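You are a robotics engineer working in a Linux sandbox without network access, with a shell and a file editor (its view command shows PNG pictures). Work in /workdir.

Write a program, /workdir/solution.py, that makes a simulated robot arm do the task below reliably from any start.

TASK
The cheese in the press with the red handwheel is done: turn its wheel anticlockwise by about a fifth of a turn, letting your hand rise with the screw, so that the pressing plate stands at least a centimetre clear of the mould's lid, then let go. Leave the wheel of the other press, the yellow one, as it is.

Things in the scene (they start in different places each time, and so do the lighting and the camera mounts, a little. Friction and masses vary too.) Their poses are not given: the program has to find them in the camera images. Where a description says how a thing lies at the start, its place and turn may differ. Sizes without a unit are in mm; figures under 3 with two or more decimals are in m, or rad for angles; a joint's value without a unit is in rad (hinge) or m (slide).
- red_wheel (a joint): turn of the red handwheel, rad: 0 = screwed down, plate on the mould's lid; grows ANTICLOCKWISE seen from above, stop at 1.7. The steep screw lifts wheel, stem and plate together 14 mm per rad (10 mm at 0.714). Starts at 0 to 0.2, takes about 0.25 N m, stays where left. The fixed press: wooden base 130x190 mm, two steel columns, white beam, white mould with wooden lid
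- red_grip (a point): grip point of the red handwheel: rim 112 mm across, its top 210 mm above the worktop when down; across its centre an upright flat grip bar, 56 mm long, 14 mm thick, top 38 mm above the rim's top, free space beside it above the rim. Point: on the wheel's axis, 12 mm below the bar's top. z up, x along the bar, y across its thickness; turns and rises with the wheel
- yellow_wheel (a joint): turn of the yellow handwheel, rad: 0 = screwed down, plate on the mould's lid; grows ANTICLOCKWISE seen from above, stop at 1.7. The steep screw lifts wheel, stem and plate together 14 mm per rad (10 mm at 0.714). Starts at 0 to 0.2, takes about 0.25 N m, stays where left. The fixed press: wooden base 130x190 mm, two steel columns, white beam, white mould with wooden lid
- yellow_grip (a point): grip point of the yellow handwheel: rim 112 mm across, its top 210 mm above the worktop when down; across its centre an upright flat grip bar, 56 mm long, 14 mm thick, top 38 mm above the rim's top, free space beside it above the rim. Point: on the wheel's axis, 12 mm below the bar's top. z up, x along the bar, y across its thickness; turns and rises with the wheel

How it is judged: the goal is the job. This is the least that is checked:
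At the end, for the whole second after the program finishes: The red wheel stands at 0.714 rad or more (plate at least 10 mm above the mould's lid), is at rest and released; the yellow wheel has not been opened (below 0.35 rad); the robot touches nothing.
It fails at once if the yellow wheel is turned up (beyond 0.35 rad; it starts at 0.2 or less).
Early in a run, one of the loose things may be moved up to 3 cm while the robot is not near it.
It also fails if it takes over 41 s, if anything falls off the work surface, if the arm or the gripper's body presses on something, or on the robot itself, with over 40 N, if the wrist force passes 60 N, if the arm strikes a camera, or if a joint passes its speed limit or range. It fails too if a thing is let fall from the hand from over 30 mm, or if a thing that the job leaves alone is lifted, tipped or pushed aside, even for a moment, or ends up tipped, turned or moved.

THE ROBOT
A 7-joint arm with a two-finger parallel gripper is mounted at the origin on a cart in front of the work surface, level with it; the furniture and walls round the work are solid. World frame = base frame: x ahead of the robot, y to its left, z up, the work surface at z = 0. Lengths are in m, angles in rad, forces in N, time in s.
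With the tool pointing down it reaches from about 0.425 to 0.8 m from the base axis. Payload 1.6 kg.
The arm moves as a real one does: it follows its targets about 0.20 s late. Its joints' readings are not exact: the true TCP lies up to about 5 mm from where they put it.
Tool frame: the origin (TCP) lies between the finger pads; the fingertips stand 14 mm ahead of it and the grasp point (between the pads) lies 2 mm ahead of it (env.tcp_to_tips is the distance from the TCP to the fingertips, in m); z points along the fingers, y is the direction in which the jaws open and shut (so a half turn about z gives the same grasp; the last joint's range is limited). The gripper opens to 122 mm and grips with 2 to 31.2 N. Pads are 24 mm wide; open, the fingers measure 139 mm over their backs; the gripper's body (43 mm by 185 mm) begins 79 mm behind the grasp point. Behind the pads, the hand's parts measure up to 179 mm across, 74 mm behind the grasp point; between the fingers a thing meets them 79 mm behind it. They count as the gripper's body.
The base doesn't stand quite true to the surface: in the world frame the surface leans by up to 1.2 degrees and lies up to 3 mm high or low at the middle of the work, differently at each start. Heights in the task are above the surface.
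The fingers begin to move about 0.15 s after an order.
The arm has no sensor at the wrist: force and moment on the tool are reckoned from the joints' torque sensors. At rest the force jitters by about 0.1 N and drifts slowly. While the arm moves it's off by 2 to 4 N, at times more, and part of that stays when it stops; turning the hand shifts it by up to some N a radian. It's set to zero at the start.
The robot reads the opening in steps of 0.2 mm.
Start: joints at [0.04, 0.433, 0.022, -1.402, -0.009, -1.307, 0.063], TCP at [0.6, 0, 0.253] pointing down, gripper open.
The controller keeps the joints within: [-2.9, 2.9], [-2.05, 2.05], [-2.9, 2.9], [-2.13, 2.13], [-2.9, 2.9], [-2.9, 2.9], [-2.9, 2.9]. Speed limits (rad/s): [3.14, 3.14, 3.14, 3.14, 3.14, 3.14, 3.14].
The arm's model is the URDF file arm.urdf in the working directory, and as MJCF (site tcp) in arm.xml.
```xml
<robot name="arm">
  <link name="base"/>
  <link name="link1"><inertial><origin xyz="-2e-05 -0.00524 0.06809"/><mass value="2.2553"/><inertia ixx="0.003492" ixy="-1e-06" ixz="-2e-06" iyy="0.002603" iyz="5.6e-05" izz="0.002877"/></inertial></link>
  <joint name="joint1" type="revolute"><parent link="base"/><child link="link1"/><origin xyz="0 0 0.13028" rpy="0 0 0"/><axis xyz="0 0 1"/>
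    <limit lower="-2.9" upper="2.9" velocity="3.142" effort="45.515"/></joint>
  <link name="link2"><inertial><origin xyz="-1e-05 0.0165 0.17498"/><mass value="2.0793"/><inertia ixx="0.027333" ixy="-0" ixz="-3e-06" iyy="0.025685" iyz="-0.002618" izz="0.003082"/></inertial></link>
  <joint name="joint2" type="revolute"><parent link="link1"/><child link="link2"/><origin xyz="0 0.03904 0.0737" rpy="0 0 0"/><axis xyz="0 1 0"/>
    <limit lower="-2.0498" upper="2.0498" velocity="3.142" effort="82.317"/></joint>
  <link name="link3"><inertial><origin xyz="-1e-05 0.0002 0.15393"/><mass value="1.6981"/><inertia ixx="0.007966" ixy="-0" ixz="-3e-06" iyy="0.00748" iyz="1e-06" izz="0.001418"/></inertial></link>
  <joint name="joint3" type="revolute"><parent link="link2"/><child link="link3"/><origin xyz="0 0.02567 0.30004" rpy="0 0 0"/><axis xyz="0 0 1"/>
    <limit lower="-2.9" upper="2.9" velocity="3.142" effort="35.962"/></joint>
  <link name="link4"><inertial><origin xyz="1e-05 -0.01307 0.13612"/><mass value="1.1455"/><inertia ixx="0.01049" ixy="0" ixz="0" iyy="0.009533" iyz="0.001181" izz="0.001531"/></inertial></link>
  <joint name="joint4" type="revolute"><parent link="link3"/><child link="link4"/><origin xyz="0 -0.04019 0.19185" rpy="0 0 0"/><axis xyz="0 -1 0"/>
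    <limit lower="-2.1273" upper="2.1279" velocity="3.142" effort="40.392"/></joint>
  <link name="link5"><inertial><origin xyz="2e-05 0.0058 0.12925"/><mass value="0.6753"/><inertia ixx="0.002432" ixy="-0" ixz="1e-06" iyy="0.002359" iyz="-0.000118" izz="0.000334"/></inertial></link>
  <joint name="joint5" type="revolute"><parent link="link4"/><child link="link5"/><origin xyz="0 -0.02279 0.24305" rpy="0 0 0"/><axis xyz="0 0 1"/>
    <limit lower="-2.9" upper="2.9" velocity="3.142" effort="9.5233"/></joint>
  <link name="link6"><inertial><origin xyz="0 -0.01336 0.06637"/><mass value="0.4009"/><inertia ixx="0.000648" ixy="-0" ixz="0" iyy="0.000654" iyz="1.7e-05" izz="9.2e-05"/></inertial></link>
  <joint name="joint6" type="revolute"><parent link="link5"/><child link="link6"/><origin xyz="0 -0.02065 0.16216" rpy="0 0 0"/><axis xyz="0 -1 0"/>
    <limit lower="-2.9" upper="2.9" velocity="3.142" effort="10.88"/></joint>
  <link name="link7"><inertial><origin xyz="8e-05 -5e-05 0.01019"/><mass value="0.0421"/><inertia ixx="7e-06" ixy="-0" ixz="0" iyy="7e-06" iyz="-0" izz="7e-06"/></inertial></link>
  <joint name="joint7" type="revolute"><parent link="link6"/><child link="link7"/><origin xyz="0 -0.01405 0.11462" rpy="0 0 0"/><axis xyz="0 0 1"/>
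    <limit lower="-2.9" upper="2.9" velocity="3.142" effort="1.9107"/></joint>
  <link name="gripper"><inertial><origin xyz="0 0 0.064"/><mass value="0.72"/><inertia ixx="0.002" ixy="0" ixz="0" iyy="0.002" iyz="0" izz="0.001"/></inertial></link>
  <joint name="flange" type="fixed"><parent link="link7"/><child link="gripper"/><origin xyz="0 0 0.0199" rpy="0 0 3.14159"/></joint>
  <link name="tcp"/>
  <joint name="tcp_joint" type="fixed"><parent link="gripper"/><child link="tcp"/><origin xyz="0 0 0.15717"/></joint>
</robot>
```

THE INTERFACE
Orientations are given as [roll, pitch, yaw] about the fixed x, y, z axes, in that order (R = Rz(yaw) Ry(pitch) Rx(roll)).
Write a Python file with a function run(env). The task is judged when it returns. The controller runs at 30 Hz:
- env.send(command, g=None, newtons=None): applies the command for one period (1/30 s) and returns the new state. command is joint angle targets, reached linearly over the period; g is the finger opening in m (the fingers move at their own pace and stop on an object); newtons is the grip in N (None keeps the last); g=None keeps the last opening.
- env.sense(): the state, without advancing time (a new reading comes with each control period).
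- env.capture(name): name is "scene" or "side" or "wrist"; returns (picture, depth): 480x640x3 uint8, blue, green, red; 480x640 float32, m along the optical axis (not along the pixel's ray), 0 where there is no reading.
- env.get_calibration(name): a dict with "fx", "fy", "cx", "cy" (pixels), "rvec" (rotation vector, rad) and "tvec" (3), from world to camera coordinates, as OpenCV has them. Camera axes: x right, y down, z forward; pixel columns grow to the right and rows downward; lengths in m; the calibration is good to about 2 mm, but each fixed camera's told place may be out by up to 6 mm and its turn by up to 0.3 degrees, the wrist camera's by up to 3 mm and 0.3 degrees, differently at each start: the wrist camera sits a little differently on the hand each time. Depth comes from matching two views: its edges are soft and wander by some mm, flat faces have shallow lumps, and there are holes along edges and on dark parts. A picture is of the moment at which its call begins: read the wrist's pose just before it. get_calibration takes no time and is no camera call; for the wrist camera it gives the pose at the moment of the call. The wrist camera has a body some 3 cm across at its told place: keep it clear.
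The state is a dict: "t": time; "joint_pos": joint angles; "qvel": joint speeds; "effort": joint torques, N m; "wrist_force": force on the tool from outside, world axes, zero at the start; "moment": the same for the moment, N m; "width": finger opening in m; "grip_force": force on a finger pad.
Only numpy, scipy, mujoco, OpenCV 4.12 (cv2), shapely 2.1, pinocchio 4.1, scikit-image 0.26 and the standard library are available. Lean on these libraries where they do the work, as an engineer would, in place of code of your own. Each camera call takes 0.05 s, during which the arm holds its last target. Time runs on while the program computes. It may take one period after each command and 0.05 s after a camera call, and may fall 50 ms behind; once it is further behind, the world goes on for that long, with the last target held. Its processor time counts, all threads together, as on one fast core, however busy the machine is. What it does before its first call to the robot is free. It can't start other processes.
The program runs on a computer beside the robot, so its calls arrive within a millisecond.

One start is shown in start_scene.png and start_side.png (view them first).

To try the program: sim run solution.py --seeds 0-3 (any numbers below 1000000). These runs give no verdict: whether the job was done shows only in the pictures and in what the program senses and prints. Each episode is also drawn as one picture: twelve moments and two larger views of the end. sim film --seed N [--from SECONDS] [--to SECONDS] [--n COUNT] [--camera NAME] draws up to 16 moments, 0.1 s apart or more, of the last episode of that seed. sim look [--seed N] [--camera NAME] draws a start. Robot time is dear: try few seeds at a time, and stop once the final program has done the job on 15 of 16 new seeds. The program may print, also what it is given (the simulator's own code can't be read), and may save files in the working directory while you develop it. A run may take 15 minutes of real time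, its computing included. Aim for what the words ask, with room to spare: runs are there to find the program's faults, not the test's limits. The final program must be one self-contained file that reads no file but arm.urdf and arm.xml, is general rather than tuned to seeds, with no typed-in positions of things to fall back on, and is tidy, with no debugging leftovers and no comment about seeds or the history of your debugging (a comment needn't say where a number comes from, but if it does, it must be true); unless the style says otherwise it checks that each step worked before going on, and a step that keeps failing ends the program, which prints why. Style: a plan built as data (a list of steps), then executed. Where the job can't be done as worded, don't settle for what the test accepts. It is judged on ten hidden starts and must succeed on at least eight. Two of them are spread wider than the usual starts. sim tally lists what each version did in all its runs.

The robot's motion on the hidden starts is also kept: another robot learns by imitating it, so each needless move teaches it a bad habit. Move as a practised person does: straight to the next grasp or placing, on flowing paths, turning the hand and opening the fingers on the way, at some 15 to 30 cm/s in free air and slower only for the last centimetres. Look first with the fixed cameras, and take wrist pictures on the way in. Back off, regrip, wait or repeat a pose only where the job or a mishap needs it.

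View /workdir/start_scene.png

View /workdir/start_side.png

```bash
cd /workdir; ls -la; cat arm.xml; sim --help; nproc
```

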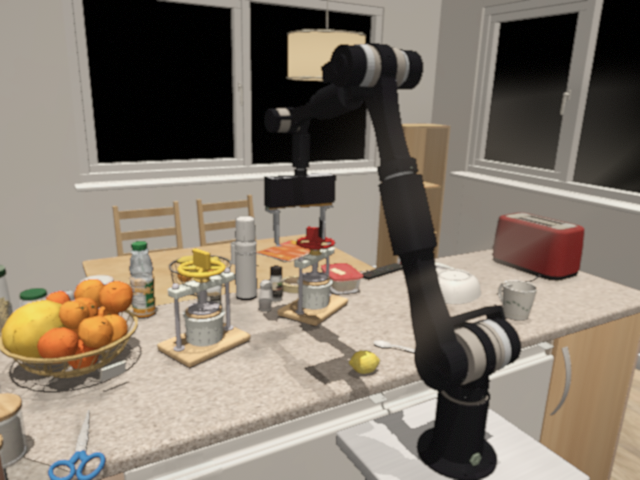

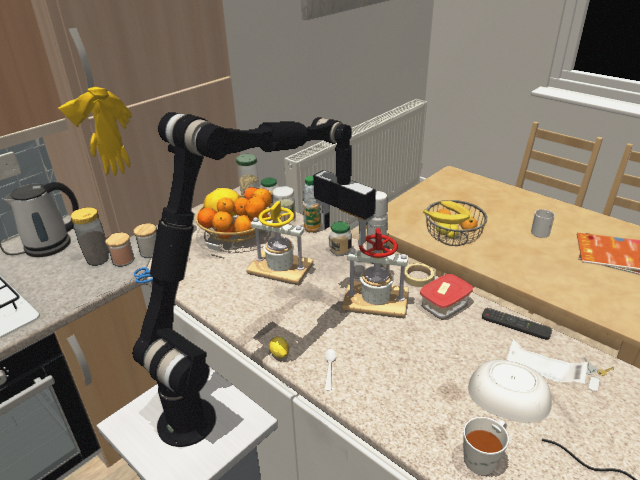

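```text
total 868
drwxr-xr-x  3 agent agent   4096 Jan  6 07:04 .
drwxr-xr-x 23 root  root    4096 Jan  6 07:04 ..
-rw-r--r--  1 agent agent   3451 Jan  1  1970 arm.urdf
-rw-r--r--  1 agent agent   2393 Jan  1  1970 arm.xml
drwxr-xr-x  2 agent agent   4096 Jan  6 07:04 pics
-rw-r--r--  1 agent agent 370065 Jan  1  1970 start_scene.png
-rw-r--r--  1 agent agent 492322 Jan  1  1970 start_side.png
<mujoco model="arm">
  <compiler angle="radian" eulerseq="XYZ"/>
  <worldbody>
    <body name="link1" pos="0 0 0.13028" euler="0 0 0">
      <joint name="joint1" axis="0 0 1" range="-2.9 2.9" armature="0.234"/>
      <inertial pos="-2e-05 -0.00524 0.06809" mass="2.2553" fullinertia="0.003492 0.002603 0.002877 -1e-06 -2e-06 5.6e-05"/>
      <body name="link2" pos="0 0.03904 0.0737" euler="0 0 0">
        <joint name="joint2" axis="0 1 0" range="-2.0498 2.0498" armature="0.406"/>
        <inertial pos="-1e-05 0.0165 0.17498" mass="2.0793" fullinertia="0.027333 0.025685 0.003082 -0 -3e-06 -0.002618"/>
        <body name="link3" pos="0 0.02567 0.30004" euler="0 0 0">
          <joint name="joint3" axis="0 0 1" range="-2.9 2.9" armature="0.0949"/>
          <inertial pos="-1e-05 0.0002 0.15393" mass="1.6981" fullinertia="0.007966 0.00748 0.001418 -0 -3e-06 1e-06"/>
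          <body name="link4" pos="0 -0.04019 0.19185" euler="0 0 0">
            <joint name="joint4" axis="0 -1 0" range="-2.1273 2.1279" armature="0.101"/>
            <inertial pos="1e-05 -0.01307 0.13612" mass="1.1455" fullinertia="0.01049 0.009533 0.001531 0 0 0.001181"/>
            <body name="link5" pos="0 -0.02279 0.24305" euler="0 0 0">
              <joint name="joint5" axis="0 0 1" range="-2.9 2.9" armature="0.0191"/>
              <inertial pos="2e-05 0.0058 0.12925" mass="0.6753" fullinertia="0.002432 0.002359 0.000334 -0 1e-06 -0.000118"/>
              <body name="link6" pos="0 -0.02065 0.16216" euler="0 0 0">
                <joint name="joint6" axis="0 -1 0" range="-2.9 2.9" armature="0.0193"/>
                <inertial pos="0 -0.01336 0.06637" mass="0.4009" fullinertia="0.000648 0.000654 9.2e-05 -0 0 1.7e-05"/>
                <body name="link7" pos="0 -0.01405 0.11462" euler="0 0 0">
                  <joint name="joint7" axis="0 0 1" range="-2.9 2.9" armature="0.00217"/>
                  <inertial pos="8e-05 -5e-05 0.01019" mass="0.0421" fullinertia="7e-06 7e-06 7e-06 -0 0 -0"/>
                  <body name="gripper" pos="0 0 0.0199" euler="0 0 3.14159">
                    <inertial pos="0 0 0.064" mass="0.72" diaginertia="0.002 0.002 0.001"/>
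                    <site name="tcp" pos="0 0 0.15717"/>
                  </body>
                </body>
              </body>
            </body>
          </body>
        </body>
      </body>
    </body>
  </worldbody>
</mujoco>usage: sim [-h] {run,look,film,tally} ...

positional arguments:
  {run,look,film,tally}

options:
  -h, --help            show this help message and exit
4
```

```bash
cd /workdir; sim run -h; sim look -h; sim film -h; mkdir -p dev; cat > dev/grab.py <<'E'
import numpy as np, pickle, time
def run(env):
    d={'s':env.sense()}
    for n in ('scene','side','wrist'):
        d[n]=(env.get_calibration(n),)+tuple(env.capture(n))
    print(d['s'],[d[n][0] for n in ('scene','side','wrist')], env.tcp_to_tips, [a for a in dir(env) if a[0]!='_'])
    pickle.dump(d,open('/workdir/dev/g_%d.pkl'%(time.time()*1000),'wb'))
E
sim run dev/grab.py --seeds 0-2; ls dev pics
```

```text
usage: sim run [-h] [--seeds SEEDS] [--film] program

positional arguments:
  program

options:
  -h, --help     show this help message and exit
  --seeds SEEDS
  --film
usage: sim look [-h] [--seed SEED] [--camera CAMERA]

options:
  -h, --help       show this help message and exit
  --seed SEED
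  --camera CAMERA
usage: sim film [-h] [--seed SEED] [--from START] [--to STOP] [--n N]
                [--camera CAMERA]

options:
  -h, --help       show this help message and exit
  --seed SEED
  --from START
  --to STOP
  --n N
  --camera CAMERA
seed 0: ran (1.45 s)
  peaks (forces smoothed over 0.04 s; joint_speed as a share of its limit): {'wrist_N': 0.52, 'joint_speed': 0.01}
  printed:
    {'t': 0.0, 'joint_pos': array([ 0.04479245,  0.43315938,  0.02615839, -1.40945855, -0.00349029,
           -1.30409677,  0.06267362]), 'qvel': array([-0.00350574, -0.00416649,  0.00235174,  0.00085011,  0.01211705,
            0.00823304,  0.01788629]), 'effort': array([-4.03128258e-01, -2.58917960e+01, -9.71433549e-01,  7.82861612e+00,
           -3.70103853e-01, -2.73030609e-01,  7.56941673e-03]), 'wrist_force': array([0., 0., 0.]), 'moment': array([-0.00226031, -0.00146205, -0.00339986]), 'grip_force': 0.0, 'width': 0.121923} [{'fx': 509.65071144610494, 'fy': 509.65071144610494, 'cx': 317.2047194949354, 'cy': 245.36436485422368, 'rvec': array([ 1.04578229, -1.84418381,  1.33327939]), 'tvec': array([0.25861886, 0.3601878 , 0.88572369])}, {'fx': 536.6711464495189, 'fy': 536.6711464495189, 'cx': 324.3135098726249, 'cy': 241.68278286101037, 'rvec': array([ 1.96725456, -0.90960057,  0.46566001]), 'tvec': array([-0.32384527,  0.43620088,  1.26901421])}, {'fx': 424.04219754223635, 'fy': 424.04219754223635, 'cx': 327.33057573808117, 'cy': 241.54857903855418, 'rvec': array([-2.07041529,  2.05644555,  0.31736369]), 'tvec': array([0.02060242, 0.53313584, 0.5680689 ])}] 0.014 ['PlanningError', 'capture', 'get_calibration', 'send', 'sense', 'tcp_to_tips']
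seed 1: ran (1.45 s)
  peaks (forces smoothed over 0.04 s; joint_speed as a share of its limit): {'wrist_N': 0.03, 'joint_speed': 0.0}
  printed:
    {'t': 0.0, 'joint_pos': array([ 0.04038094,  0.43312648,  0.02586641, -1.40206104, -0.00387252,
           -1.31033492,  0.06528428]), 'qvel': array([-0.00296338, -0.00194962,  0.00396511,  0.00479056,  0.00075563,
            0.00128807,  0.00183318]), 'effort': array([-2.02246342e-01, -2.55643492e+01, -8.80505357e-01,  1.08067111e+01,
           -3.83496791e-01, -9.78267514e-02,  8.30048068e-03]), 'wrist_force': array([0., 0., 0.]), 'moment': array([ 0.00335501, -0.00767612,  0.00227106]), 'grip_force': 0.0, 'width': 0.121923} [{'fx': 509.65071144610494, 'fy': 509.65071144610494, 'cx': 317.2047194949354, 'cy': 245.36436485422368, 'rvec': array([ 1.10778865, -1.82755572,  1.34093886]), 'tvec': array([0.28980514, 0.3761648 , 0.87798467])}, {'fx': 536.6711464495189, 'fy': 536.6711464495189, 'cx': 324.3135098726249, 'cy': 241.68278286101037, 'rvec': array([ 2.01957798, -0.91783492,  0.45392173]), 'tvec': array([-0.33818548,  0.4265174 ,  1.28421743])}, {'fx': 424.04219754223635, 'fy': 424.04219754223635, 'cx': 327.33057573808117, 'cy': 241.54857903855418, 'rvec': array([-2.06527406,  2.0642597 ,  0.31763664]), 'tvec': array([0.02248425, 0.53393316, 0.5705668 ])}] 0.014 ['PlanningError', 'capture', 'get_calibration', 'send', 'sense', 'tcp_to_tips']
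seed 2: ran (1.45 s)
  peaks (forces smoothed over 0.04 s; joint_speed as a share of its limit): {'wrist_N': 0.83, 'joint_speed': 0.01}
  printed:
    {'t': 0.0, 'joint_pos': array([ 0.04491092,  0.43310011,  0.02627941, -1.40205652, -0.00527346,
           -1.30510361,  0.06264482]), 'qvel': array([ 4.79811550e-03, -6.58810354e-04,  7.53301186e-03, -7.58997485e-04,
           -2.75347786e-07,  2.11281328e-03,  2.10773839e-02]), 'effort': array([-2.58129762e-01, -2.59978739e+01, -1.00150040e+00,  1.06958146e+01,
           -4.12347595e-01, -2.74055991e-01, -6.27331658e-04]), 'wrist_force': array([0., 0., 0.]), 'moment': array([ 0.00084495,  0.00440815, -0.00240085]), 'grip_force': 0.0, 'width': 0.121923} [{'fx': 509.65071144610494, 'fy': 509.65071144610494, 'cx': 317.2047194949354, 'cy': 245.36436485422368, 'rvec': array([ 1.08434151, -1.83128649,  1.33802153]), 'tvec': array([0.25276294, 0.36466166, 0.89039195])}, {'fx': 536.6711464495189, 'fy': 536.6711464495189, 'cx': 324.3135098726249, 'cy': 241.68278286101037, 'rvec': array([ 1.96599343, -0.88307516,  0.46120479]), 'tvec': array([-0.32450486,  0.45943609,  1.26442008])}, {'fx': 424.04219754223635, 'fy': 424.04219754223635, 'cx': 327.33057573808117, 'cy': 241.54857903855418, 'rvec': array([-2.07383845,  2.05928608,  0.30925558]), 'tvec': array([0.01940359, 0.53760513, 0.56845819])}] 0.014 ['PlanningError', 'capture', 'get_calibration', 'send', 'sense', 'tcp_to_tips']
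3 run
dev:
g_1799219102750.pkl
g_1799219102774.pkl
g_1799219102874.pkl
grab.py

pics:
```

```bash
cd /workdir; cat > dev/show.py <<'E'
import pickle,glob,cv2,numpy as np
rows=[]
for f in sorted(glob.glob('dev/g_*.pkl')):
    d=pickle.load(open(f,'rb'))
    rows.append(np.hstack([d[n][1] for n in('scene','side','wrist')]))
    for n in ('scene','side','wrist'):
        c=d[n][0];R=cv2.Rodrigues(c['rvec'])[0];print(n,-R.T@c['tvec'],R[2])
rows.append(np.hstack([cv2.applyColorMap((np.clip(d[n][2]/m,0,1)*255).astype('uint8'),cv2.COLORMAP_TURBO) for n,m in(('scene',2),('side',2),('wrist',.6))]))
cv2.imwrite('dev/a.png',np.vstack(rows))
E
python3 dev/show.py; for s in 3 4 5 6 7 8; do sim look --seed $s --camera side; done
```

View /workdir/dev/a.png

```text
scene [-0.53795384  0.5668265   0.61561224] [ 0.8432065  -0.44822751 -0.29680784]
side [-0.38123832 -0.82534664  1.04336155] [ 0.62010208  0.58561834 -0.52203886]
wrist [0.67843256 0.02127942 0.38963693] [-0.2880491   0.00390126 -0.95760769]
scene [-0.50477838  0.59470019  0.62279574] [ 0.84357825 -0.44401068 -0.30204345]
side [-0.36485993 -0.80453593  1.07939802] [ 0.6048062   0.55267377 -0.57337697]
wrist [0.67773519 0.01895164 0.38916897] [-0.29310718  0.00773446 -0.9560483 ]
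scene [-0.5309163   0.56885707  0.61290695] [ 0.83903858 -0.45870103 -0.29258781]
side [-0.39984065 -0.82226416  1.03419202] [ 0.62626216  0.57051154 -0.53133068]
wrist [0.67660911 0.02155399 0.38612964] [-0.29436648  0.00544632 -0.9556771 ]
picture: /workdir/pics/look_1.png
picture: /workdir/pics/look_2.png
picture: /workdir/pics/look_3.png
picture: /workdir/pics/look_4.png
picture: /workdir/pics/look_5.png
picture: /workdir/pics/look_6.png
```

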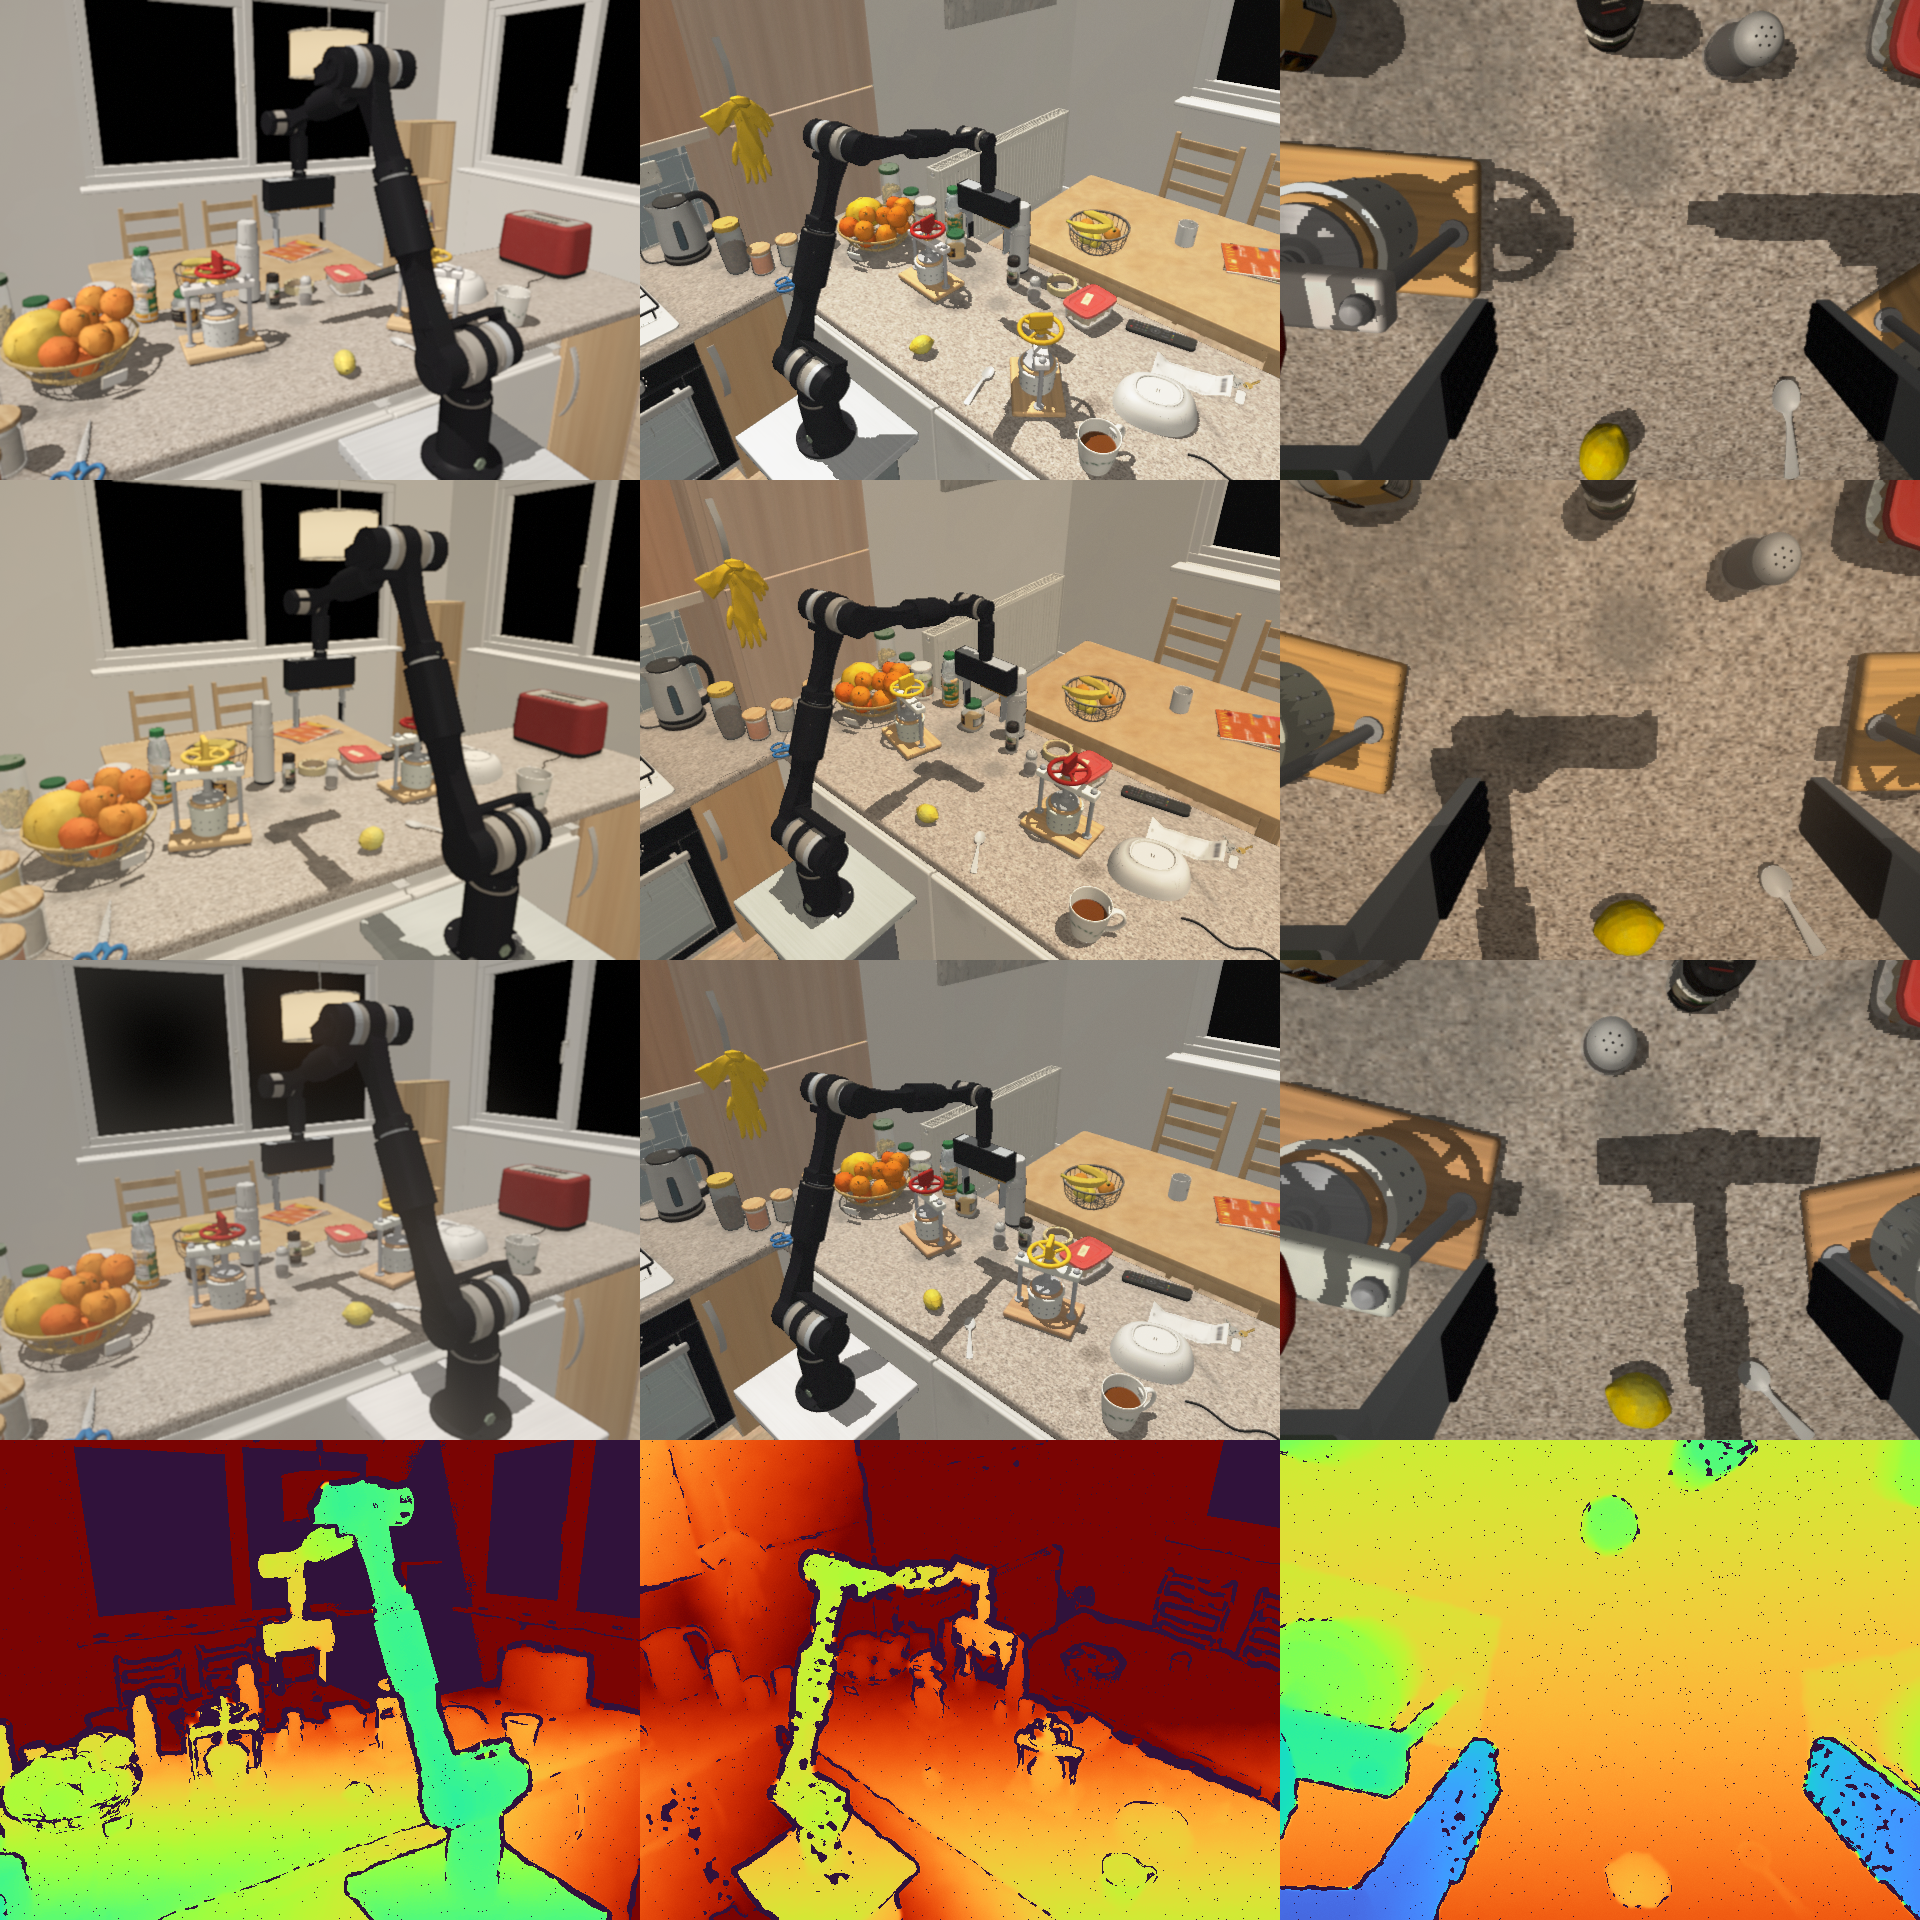

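```bash
cd /workdir; cat > dev/show2.py <<'E'
import pickle,glob,cv2,numpy as np
ims=[cv2.resize(cv2.imread(f'pics/look_{i}.png')[140:440,160:560],None,fx=1.6,fy=1.6) for i in range(1,7)]
cv2.imwrite('dev/b.png',np.vstack([np.hstack(ims[:3]),np.hstack(ims[3:])]))
rows=[]
for f in sorted(glob.glob('dev/g_*.pkl')):
    d=pickle.load(open(f,'rb'));row=[]
    for n in ('scene','side'):
        c,im,D=d[n];R=cv2.Rodrigues(c['rvec'])[0]
        v,u=np.mgrid[:480,:640]
        P=(np.dstack([(u-c['cx'])/c['fx']*D,(v-c['cy'])/c['fy']*D,D])-c['tvec'])@R
        h=cv2.cvtColor(im,cv2.COLOR_BGR2HSV)
        red=((h[...,0]<7)|(h[...,0]>172))&(h[...,1]>130)&(h[...,2]>35)
        m=red&(D>0)&(P[...,2]>.17)&(P[...,2]<.29)&(np.hypot(P[...,0],P[...,1])<.9)
        print(n,m.sum(),np.percentile(P[m],[5,50,95],axis=0).round(3).tolist(),np.percentile(h[m],[5,50,95],axis=0).tolist())
        cu,cv=int(np.median(u[m])),int(np.median(v[m]))
        s=np.s_[cv-35:cv+35,cu-35:cu+35]
        z=cv2.applyColorMap((np.clip((P[...,2]-.15)/.12,0,1)*255*(D>0)).astype('uint8'),cv2.COLORMAP_TURBO)
        for a in (im,np.dstack([red*128+m*127]*3).astype('uint8'),z): row.append(cv2.resize(a[s],None,fx=4.5,fy=4.5,interpolation=0))
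    rows.append(np.hstack(row))
cv2.imwrite('dev/a.png',np.vstack(rows))
E
python3 dev/show2.py
```

View /workdir/dev/a.png

View /workdir/dev/b.png

```text
scene 271 [[0.541, 0.194, 0.184], [0.571, 0.244, 0.203], [0.646, 0.259, 0.236]] [[1.0, 177.5, 134.0], [1.0, 185.0, 173.0], [3.0, 190.0, 213.0]]
side 277 [[0.551, 0.214, 0.192], [0.574, 0.244, 0.217], [0.631, 0.306, 0.249]] [[0.0, 149.8, 108.0], [1.0, 188.0, 126.0], [2.1999999999999886, 200.0, 227.2]]
scene 93 [[0.552, -0.284, 0.194], [0.595, -0.261, 0.198], [0.618, -0.247, 0.205]] [[1.0, 168.0, 123.4], [2.0, 185.0, 157.0], [5.0, 188.0, 184.79999999999998]]
side 539 [[0.526, -0.341, 0.177], [0.559, -0.306, 0.2], [0.637, -0.263, 0.237]] [[1.0, 173.9, 97.0], [2.0, 195.0, 153.0], [3.0, 202.0, 192.0]]
scene 215 [[0.536, 0.176, 0.197], [0.56, 0.222, 0.21], [0.632, 0.237, 0.243]] [[2.0, 139.0, 115.0], [3.0, 151.0, 137.0], [5.0, 164.0, 185.0]]
side 284 [[0.549, 0.202, 0.185], [0.572, 0.227, 0.209], [0.61, 0.284, 0.238]] [[0.0, 163.0, 95.0], [1.0, 184.0, 101.0], [3.0, 198.0, 193.84999999999997]]
```

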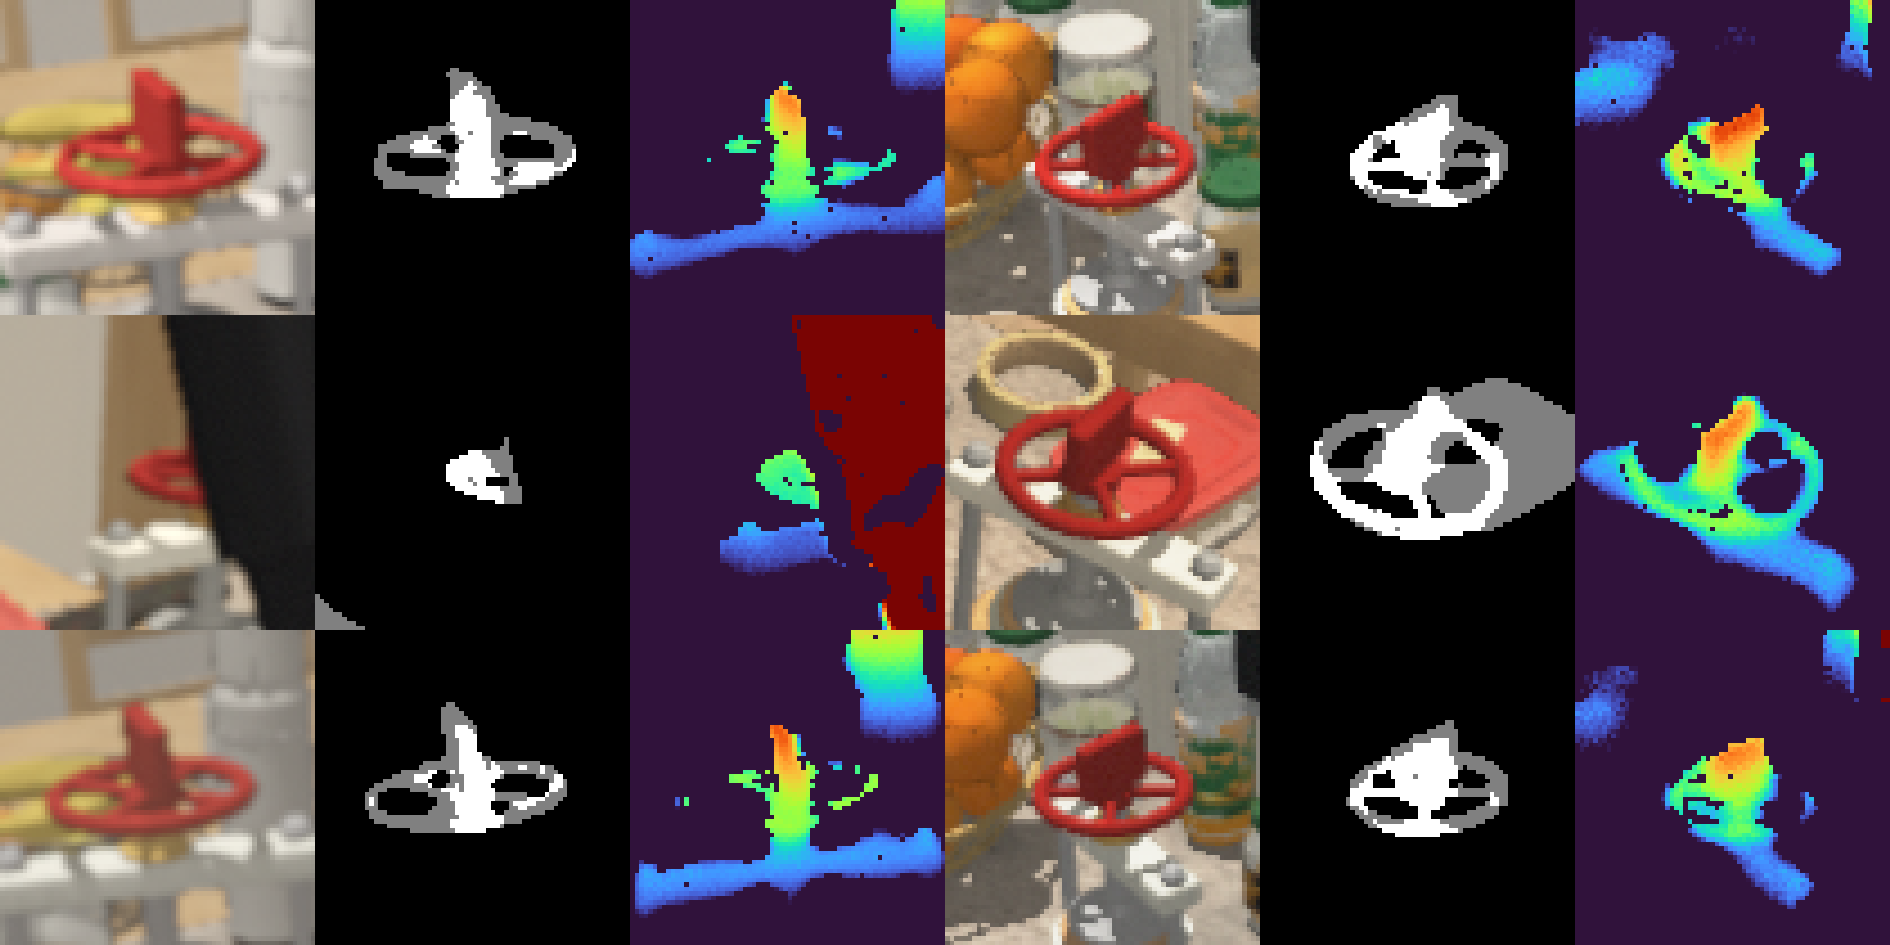

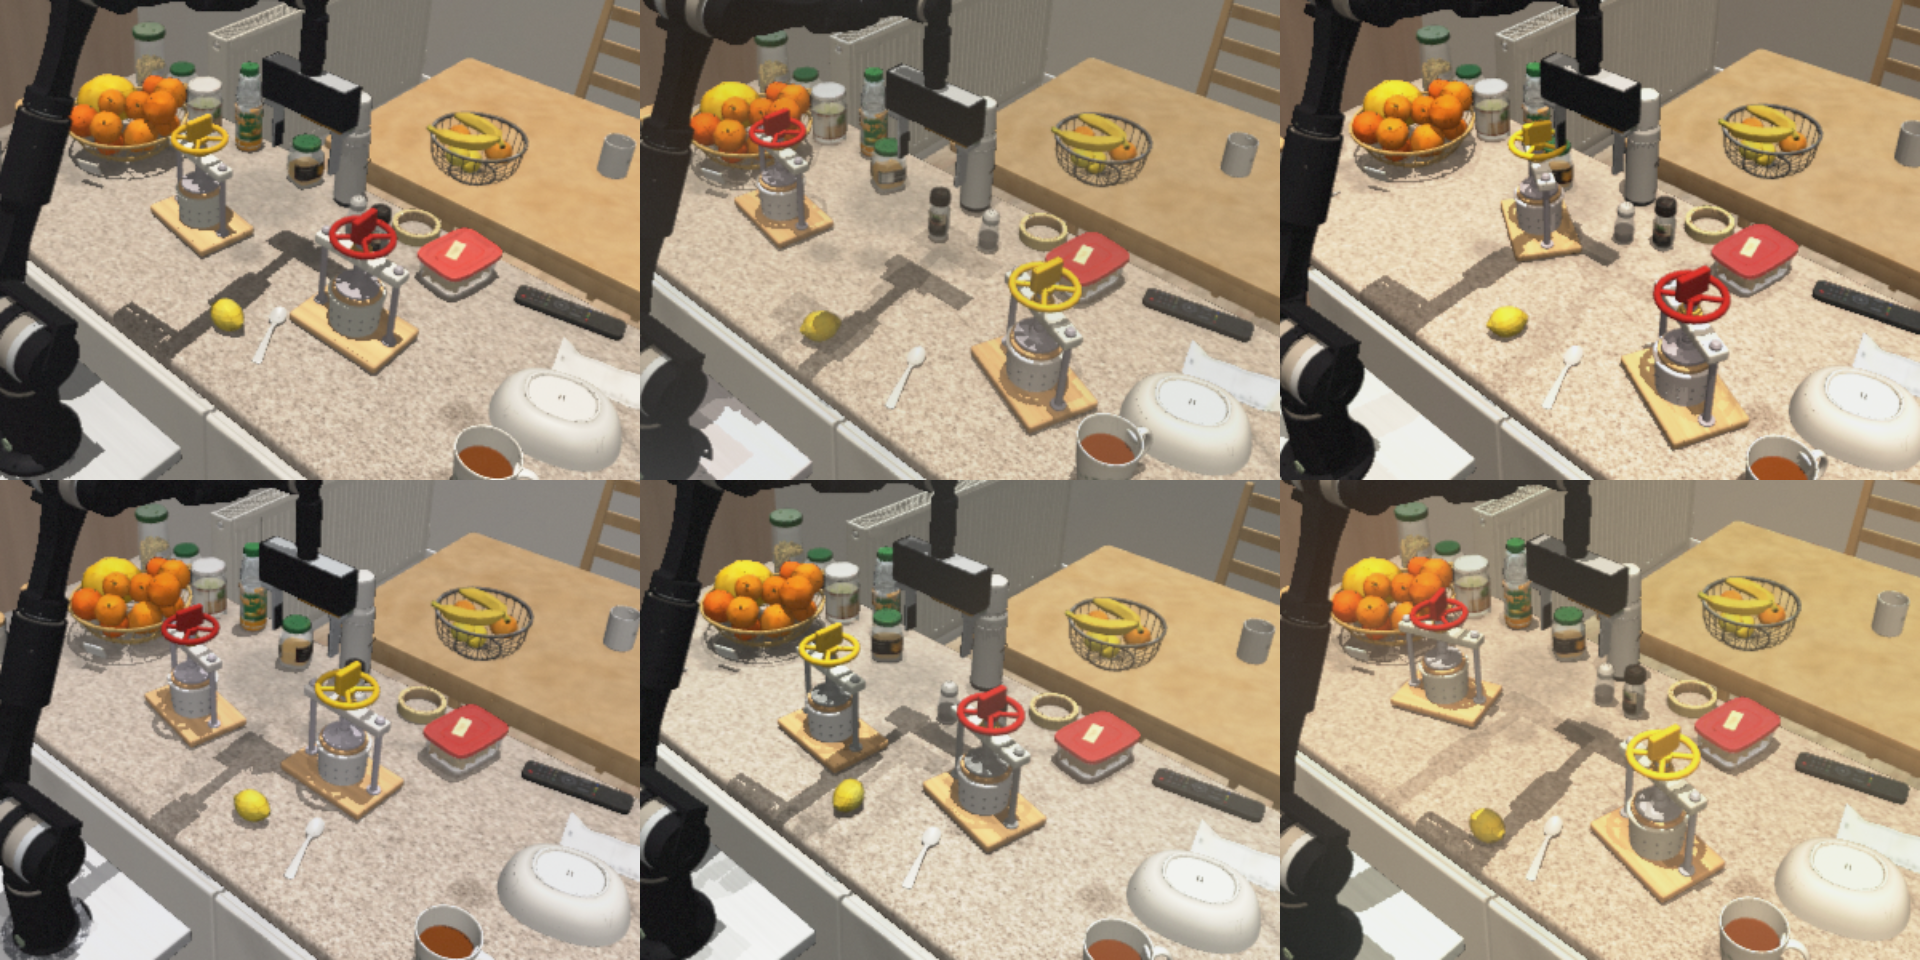

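```bash
cd /workdir; cat > dev/grab2.py <<'E'
import numpy as np, pickle, time, mujoco, cv2
from scipy.spatial.transform import Rotation as Ro
m=mujoco.MjModel.from_xml_path('arm.xml');dd=mujoco.MjData(m)
def fk(q):
    dd.qpos[:]=q;mujoco.mj_kinematics(m,dd);mujoco.mj_comPos(m,dd);return dd.site_xpos[0].copy(),dd.site_xmat[0].reshape(3,3).copy()
def ik(q,p,R):
    q=q.copy();J=np.zeros((6,7))
    for i in range(5):
        a,B=fk(q);mujoco.mj_jacSite(m,dd,J[:3],J[3:],0)
        q+=J.T@np.linalg.solve(J@J.T+1e-5*np.eye(6),np.r_[p-a,Ro.from_matrix(R@B.T).as_rotvec()])
    return q
def run(env):
    d={'s':env.sense()};pts=[]
    for n in ('scene','side'):
        d[n]=(env.get_calibration(n),)+tuple(env.capture(n))
        c,im,D=d[n];R=cv2.Rodrigues(c['rvec'])[0];h=cv2.cvtColor(im,cv2.COLOR_BGR2HSV)
        v,u=np.nonzero(((h[...,0]<7)|(h[...,0]>172))&(h[...,1]>130)&(h[...,2]>35)&(D>0));D=D[v,u]
        P=(np.c_[(u-c['cx'])/c['fx']*D,(v-c['cy'])/c['fy']*D,D]-c['tvec'])@R
        pts.append(P[(P[:,2]>.18)&(P[:,2]<.28)&(np.hypot(P[:,0],P[:,1])<.85)])
    c=np.median(np.vstack(pts),0)
    q=env.sense()['joint_pos'];p0,R0=fk(q);print(p0,R0.round(3),c)
    p3=np.r_[c[:2],.30];B=np.array([p0,p0+[0,0,.14],p3+[0,0,.07],p3]);d['w']=[];d['log']=[]
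    def snap():
        s=env.sense();k=env.get_calibration('wrist');d['w'].append((s,k)+tuple(env.capture('wrist')))
        p,R=fk(s['joint_pos']);Rc=cv2.Rodrigues(k['rvec'])[0]
        print(round(s['t'],2),p.round(4),(R.T@(-Rc.T@k['tvec']-p)*1000).round(2),Ro.from_matrix(R.T@Rc.T).as_rotvec().round(4))
    snap()
    for i in range(1,91):
        t=min(i/66,1);s=t*t*(3-2*t);p=np.array([(1-s)**3,3*s*(1-s)**2,3*s*s*(1-s),s**3])@B
        q=ik(q,p,R0);st=env.send(q,g=.07);d['log'].append((q,st))
        if i in(45,54,62,90):snap()
    print(p3,fk(st['joint_pos'])[0],q-st['joint_pos'],st['wrist_force'])
    pickle.dump(d,open('/workdir/dev/h_%d.pkl'%(time.time()*1e6),'wb'))
E
sim run dev/grab2.py --seeds 1,4,5 ; cat > dev/show3.py <<'E'
import pickle,glob,cv2,numpy as np
rows=[]
for f in sorted(glob.glob('dev/h_*.pkl')):
    d=pickle.load(open(f,'rb'))
    s,c,im,D=d['w'][2];R=cv2.Rodrigues(c['rvec'])[0]
    v,u=np.mgrid[:480,:640]
    P=(np.dstack([(u-c['cx'])/c['fx']*D,(v-c['cy'])/c['fy']*D,D])-c['tvec'])@R
    z=cv2.applyColorMap((np.clip((P[...,2]-.17)/.1,0,1)*255*(D>0)).astype('uint8'),cv2.COLORMAP_TURBO)
    rows.append(np.hstack([d['w'][1][2],im,z,d['w'][4][2]]))
cv2.imwrite('dev/a.png',cv2.resize(np.vstack(rows),None,fx=.78,fy=.78))
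E
python3 dev/show3.py
```

View /workdir/dev/a.png

```text
seed 1: ran (4.65 s)
  peaks (forces smoothed over 0.04 s; joint_speed as a share of its limit): {'wrist_N': 1.29, 'joint_speed': 0.17}
  printed:
    [0.59900881 0.0036442  0.25211217] [[ 1.    -0.    -0.004]
     [-0.    -1.     0.007]
     [-0.004 -0.007 -1.   ]] [ 0.56195062 -0.30344873  0.2002244 ]
    0.1 [0.599  0.0036 0.2521] [  78.17  -16.29 -137.26] [-0.2295 -0.2311  1.5586]
    1.65 [ 0.5727 -0.2103  0.3579] [  78.17  -16.27 -137.25] [-0.2295 -0.2311  1.5586]
    2.0 [ 0.5669 -0.2747  0.3353] [  78.17  -16.27 -137.25] [-0.2296 -0.2311  1.5586]
    2.32 [ 0.5627 -0.3011  0.3136] [  78.18  -16.29 -137.26] [-0.2295 -0.2311  1.5586]
    3.3 [ 0.5621 -0.3032  0.3   ] [  78.16  -16.27 -137.26] [-0.2295 -0.2311  1.5586]
    [ 0.56195062 -0.30344873  0.3       ] [ 0.56209752 -0.30318913  0.30002286] [-3.87123867e-04  1.92765642e-05 -5.68176181e-05 -3.99452164e-05
     -7.35014828e-05  2.70857020e-05  2.80862169e-05] [-0.6253377   1.76433102  0.5077996 ]
seed 4: ran (4.65 s)
  peaks (forces smoothed over 0.04 s; joint_speed as a share of its limit): {'wrist_N': 1.53, 'joint_speed': 0.2}
  printed:
    [ 5.97385507e-01 -1.83524381e-04  2.49379967e-01] [[ 1.    -0.003 -0.007]
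     [-0.003 -1.     0.001]
     [-0.007 -0.001 -1.   ]] [0.50695443 0.33365619 0.21026856]
    0.1 [ 5.974e-01 -2.000e-04  2.494e-01] [  78.17  -16.29 -137.26] [-0.2295 -0.2311  1.5586]
    1.65 [0.532  0.2359 0.3554] [  78.17  -16.27 -137.25] [-0.2296 -0.2311  1.5586]
    2.0 [0.5122 0.3078 0.3399] [  78.17  -16.27 -137.26] [-0.2295 -0.2311  1.5586]
    2.32 [0.5078 0.33   0.3139] [  78.17  -16.29 -137.26] [-0.2295 -0.2311  1.5586]
    3.3 [0.5069 0.3338 0.3   ] [  78.16  -16.29 -137.26] [-0.2295 -0.2311  1.5586]
    [0.50695443 0.33365619 0.3       ] [0.50687791 0.33381065 0.30001777] [ 4.92160900e-06  1.76059379e-05 -3.67752503e-04 -2.41047475e-05
      5.05825267e-05  2.90894210e-05 -2.36328398e-05] [0.71625126 0.92881558 1.90480098]
seed 5: ran (4.65 s)
  peaks (forces smoothed over 0.04 s; joint_speed as a share of its limit): {'wrist_N': 1.02, 'joint_speed': 0.22}
  printed:
    [0.59793168 0.00628176 0.24916688] [[ 1.     0.006 -0.005]
     [ 0.006 -1.     0.007]
     [-0.005 -0.007 -1.   ]] [ 0.44082378 -0.31671177  0.20345769]
    0.1 [0.5979 0.0063 0.2492] [  78.17  -16.28 -137.25] [-0.2296 -0.2311  1.5586]
    1.65 [ 0.4898 -0.2213  0.3544] [  78.17  -16.27 -137.26] [-0.2295 -0.2311  1.5586]
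    2.0 [ 0.4526 -0.2907  0.341 ] [  78.17  -16.27 -137.26] [-0.2295 -0.2311  1.5586]
    2.32 [ 0.4413 -0.3143  0.3148] [  78.17  -16.27 -137.26] [-0.2295 -0.2311  1.5586]
    3.3 [ 0.4407 -0.3168  0.3   ] [  78.17  -16.28 -137.27] [-0.2295 -0.2311  1.5586]
    [ 0.44082378 -0.31671177  0.3       ] [ 0.44072945 -0.31682457  0.30001643] [ 3.47894663e-04  2.57001000e-05  1.10827743e-04 -2.11358234e-05
     -3.37977842e-04  1.72195063e-05  1.34849565e-04] [1.24895576 0.13624404 0.24632495]
seed 1 drawn, picture: /workdir/pics/film_6_1.png
seed 4 drawn, picture: /workdir/pics/film_6_4.png
seed 5 drawn, picture: /workdir/pics/film_6_5.png
3 run
```

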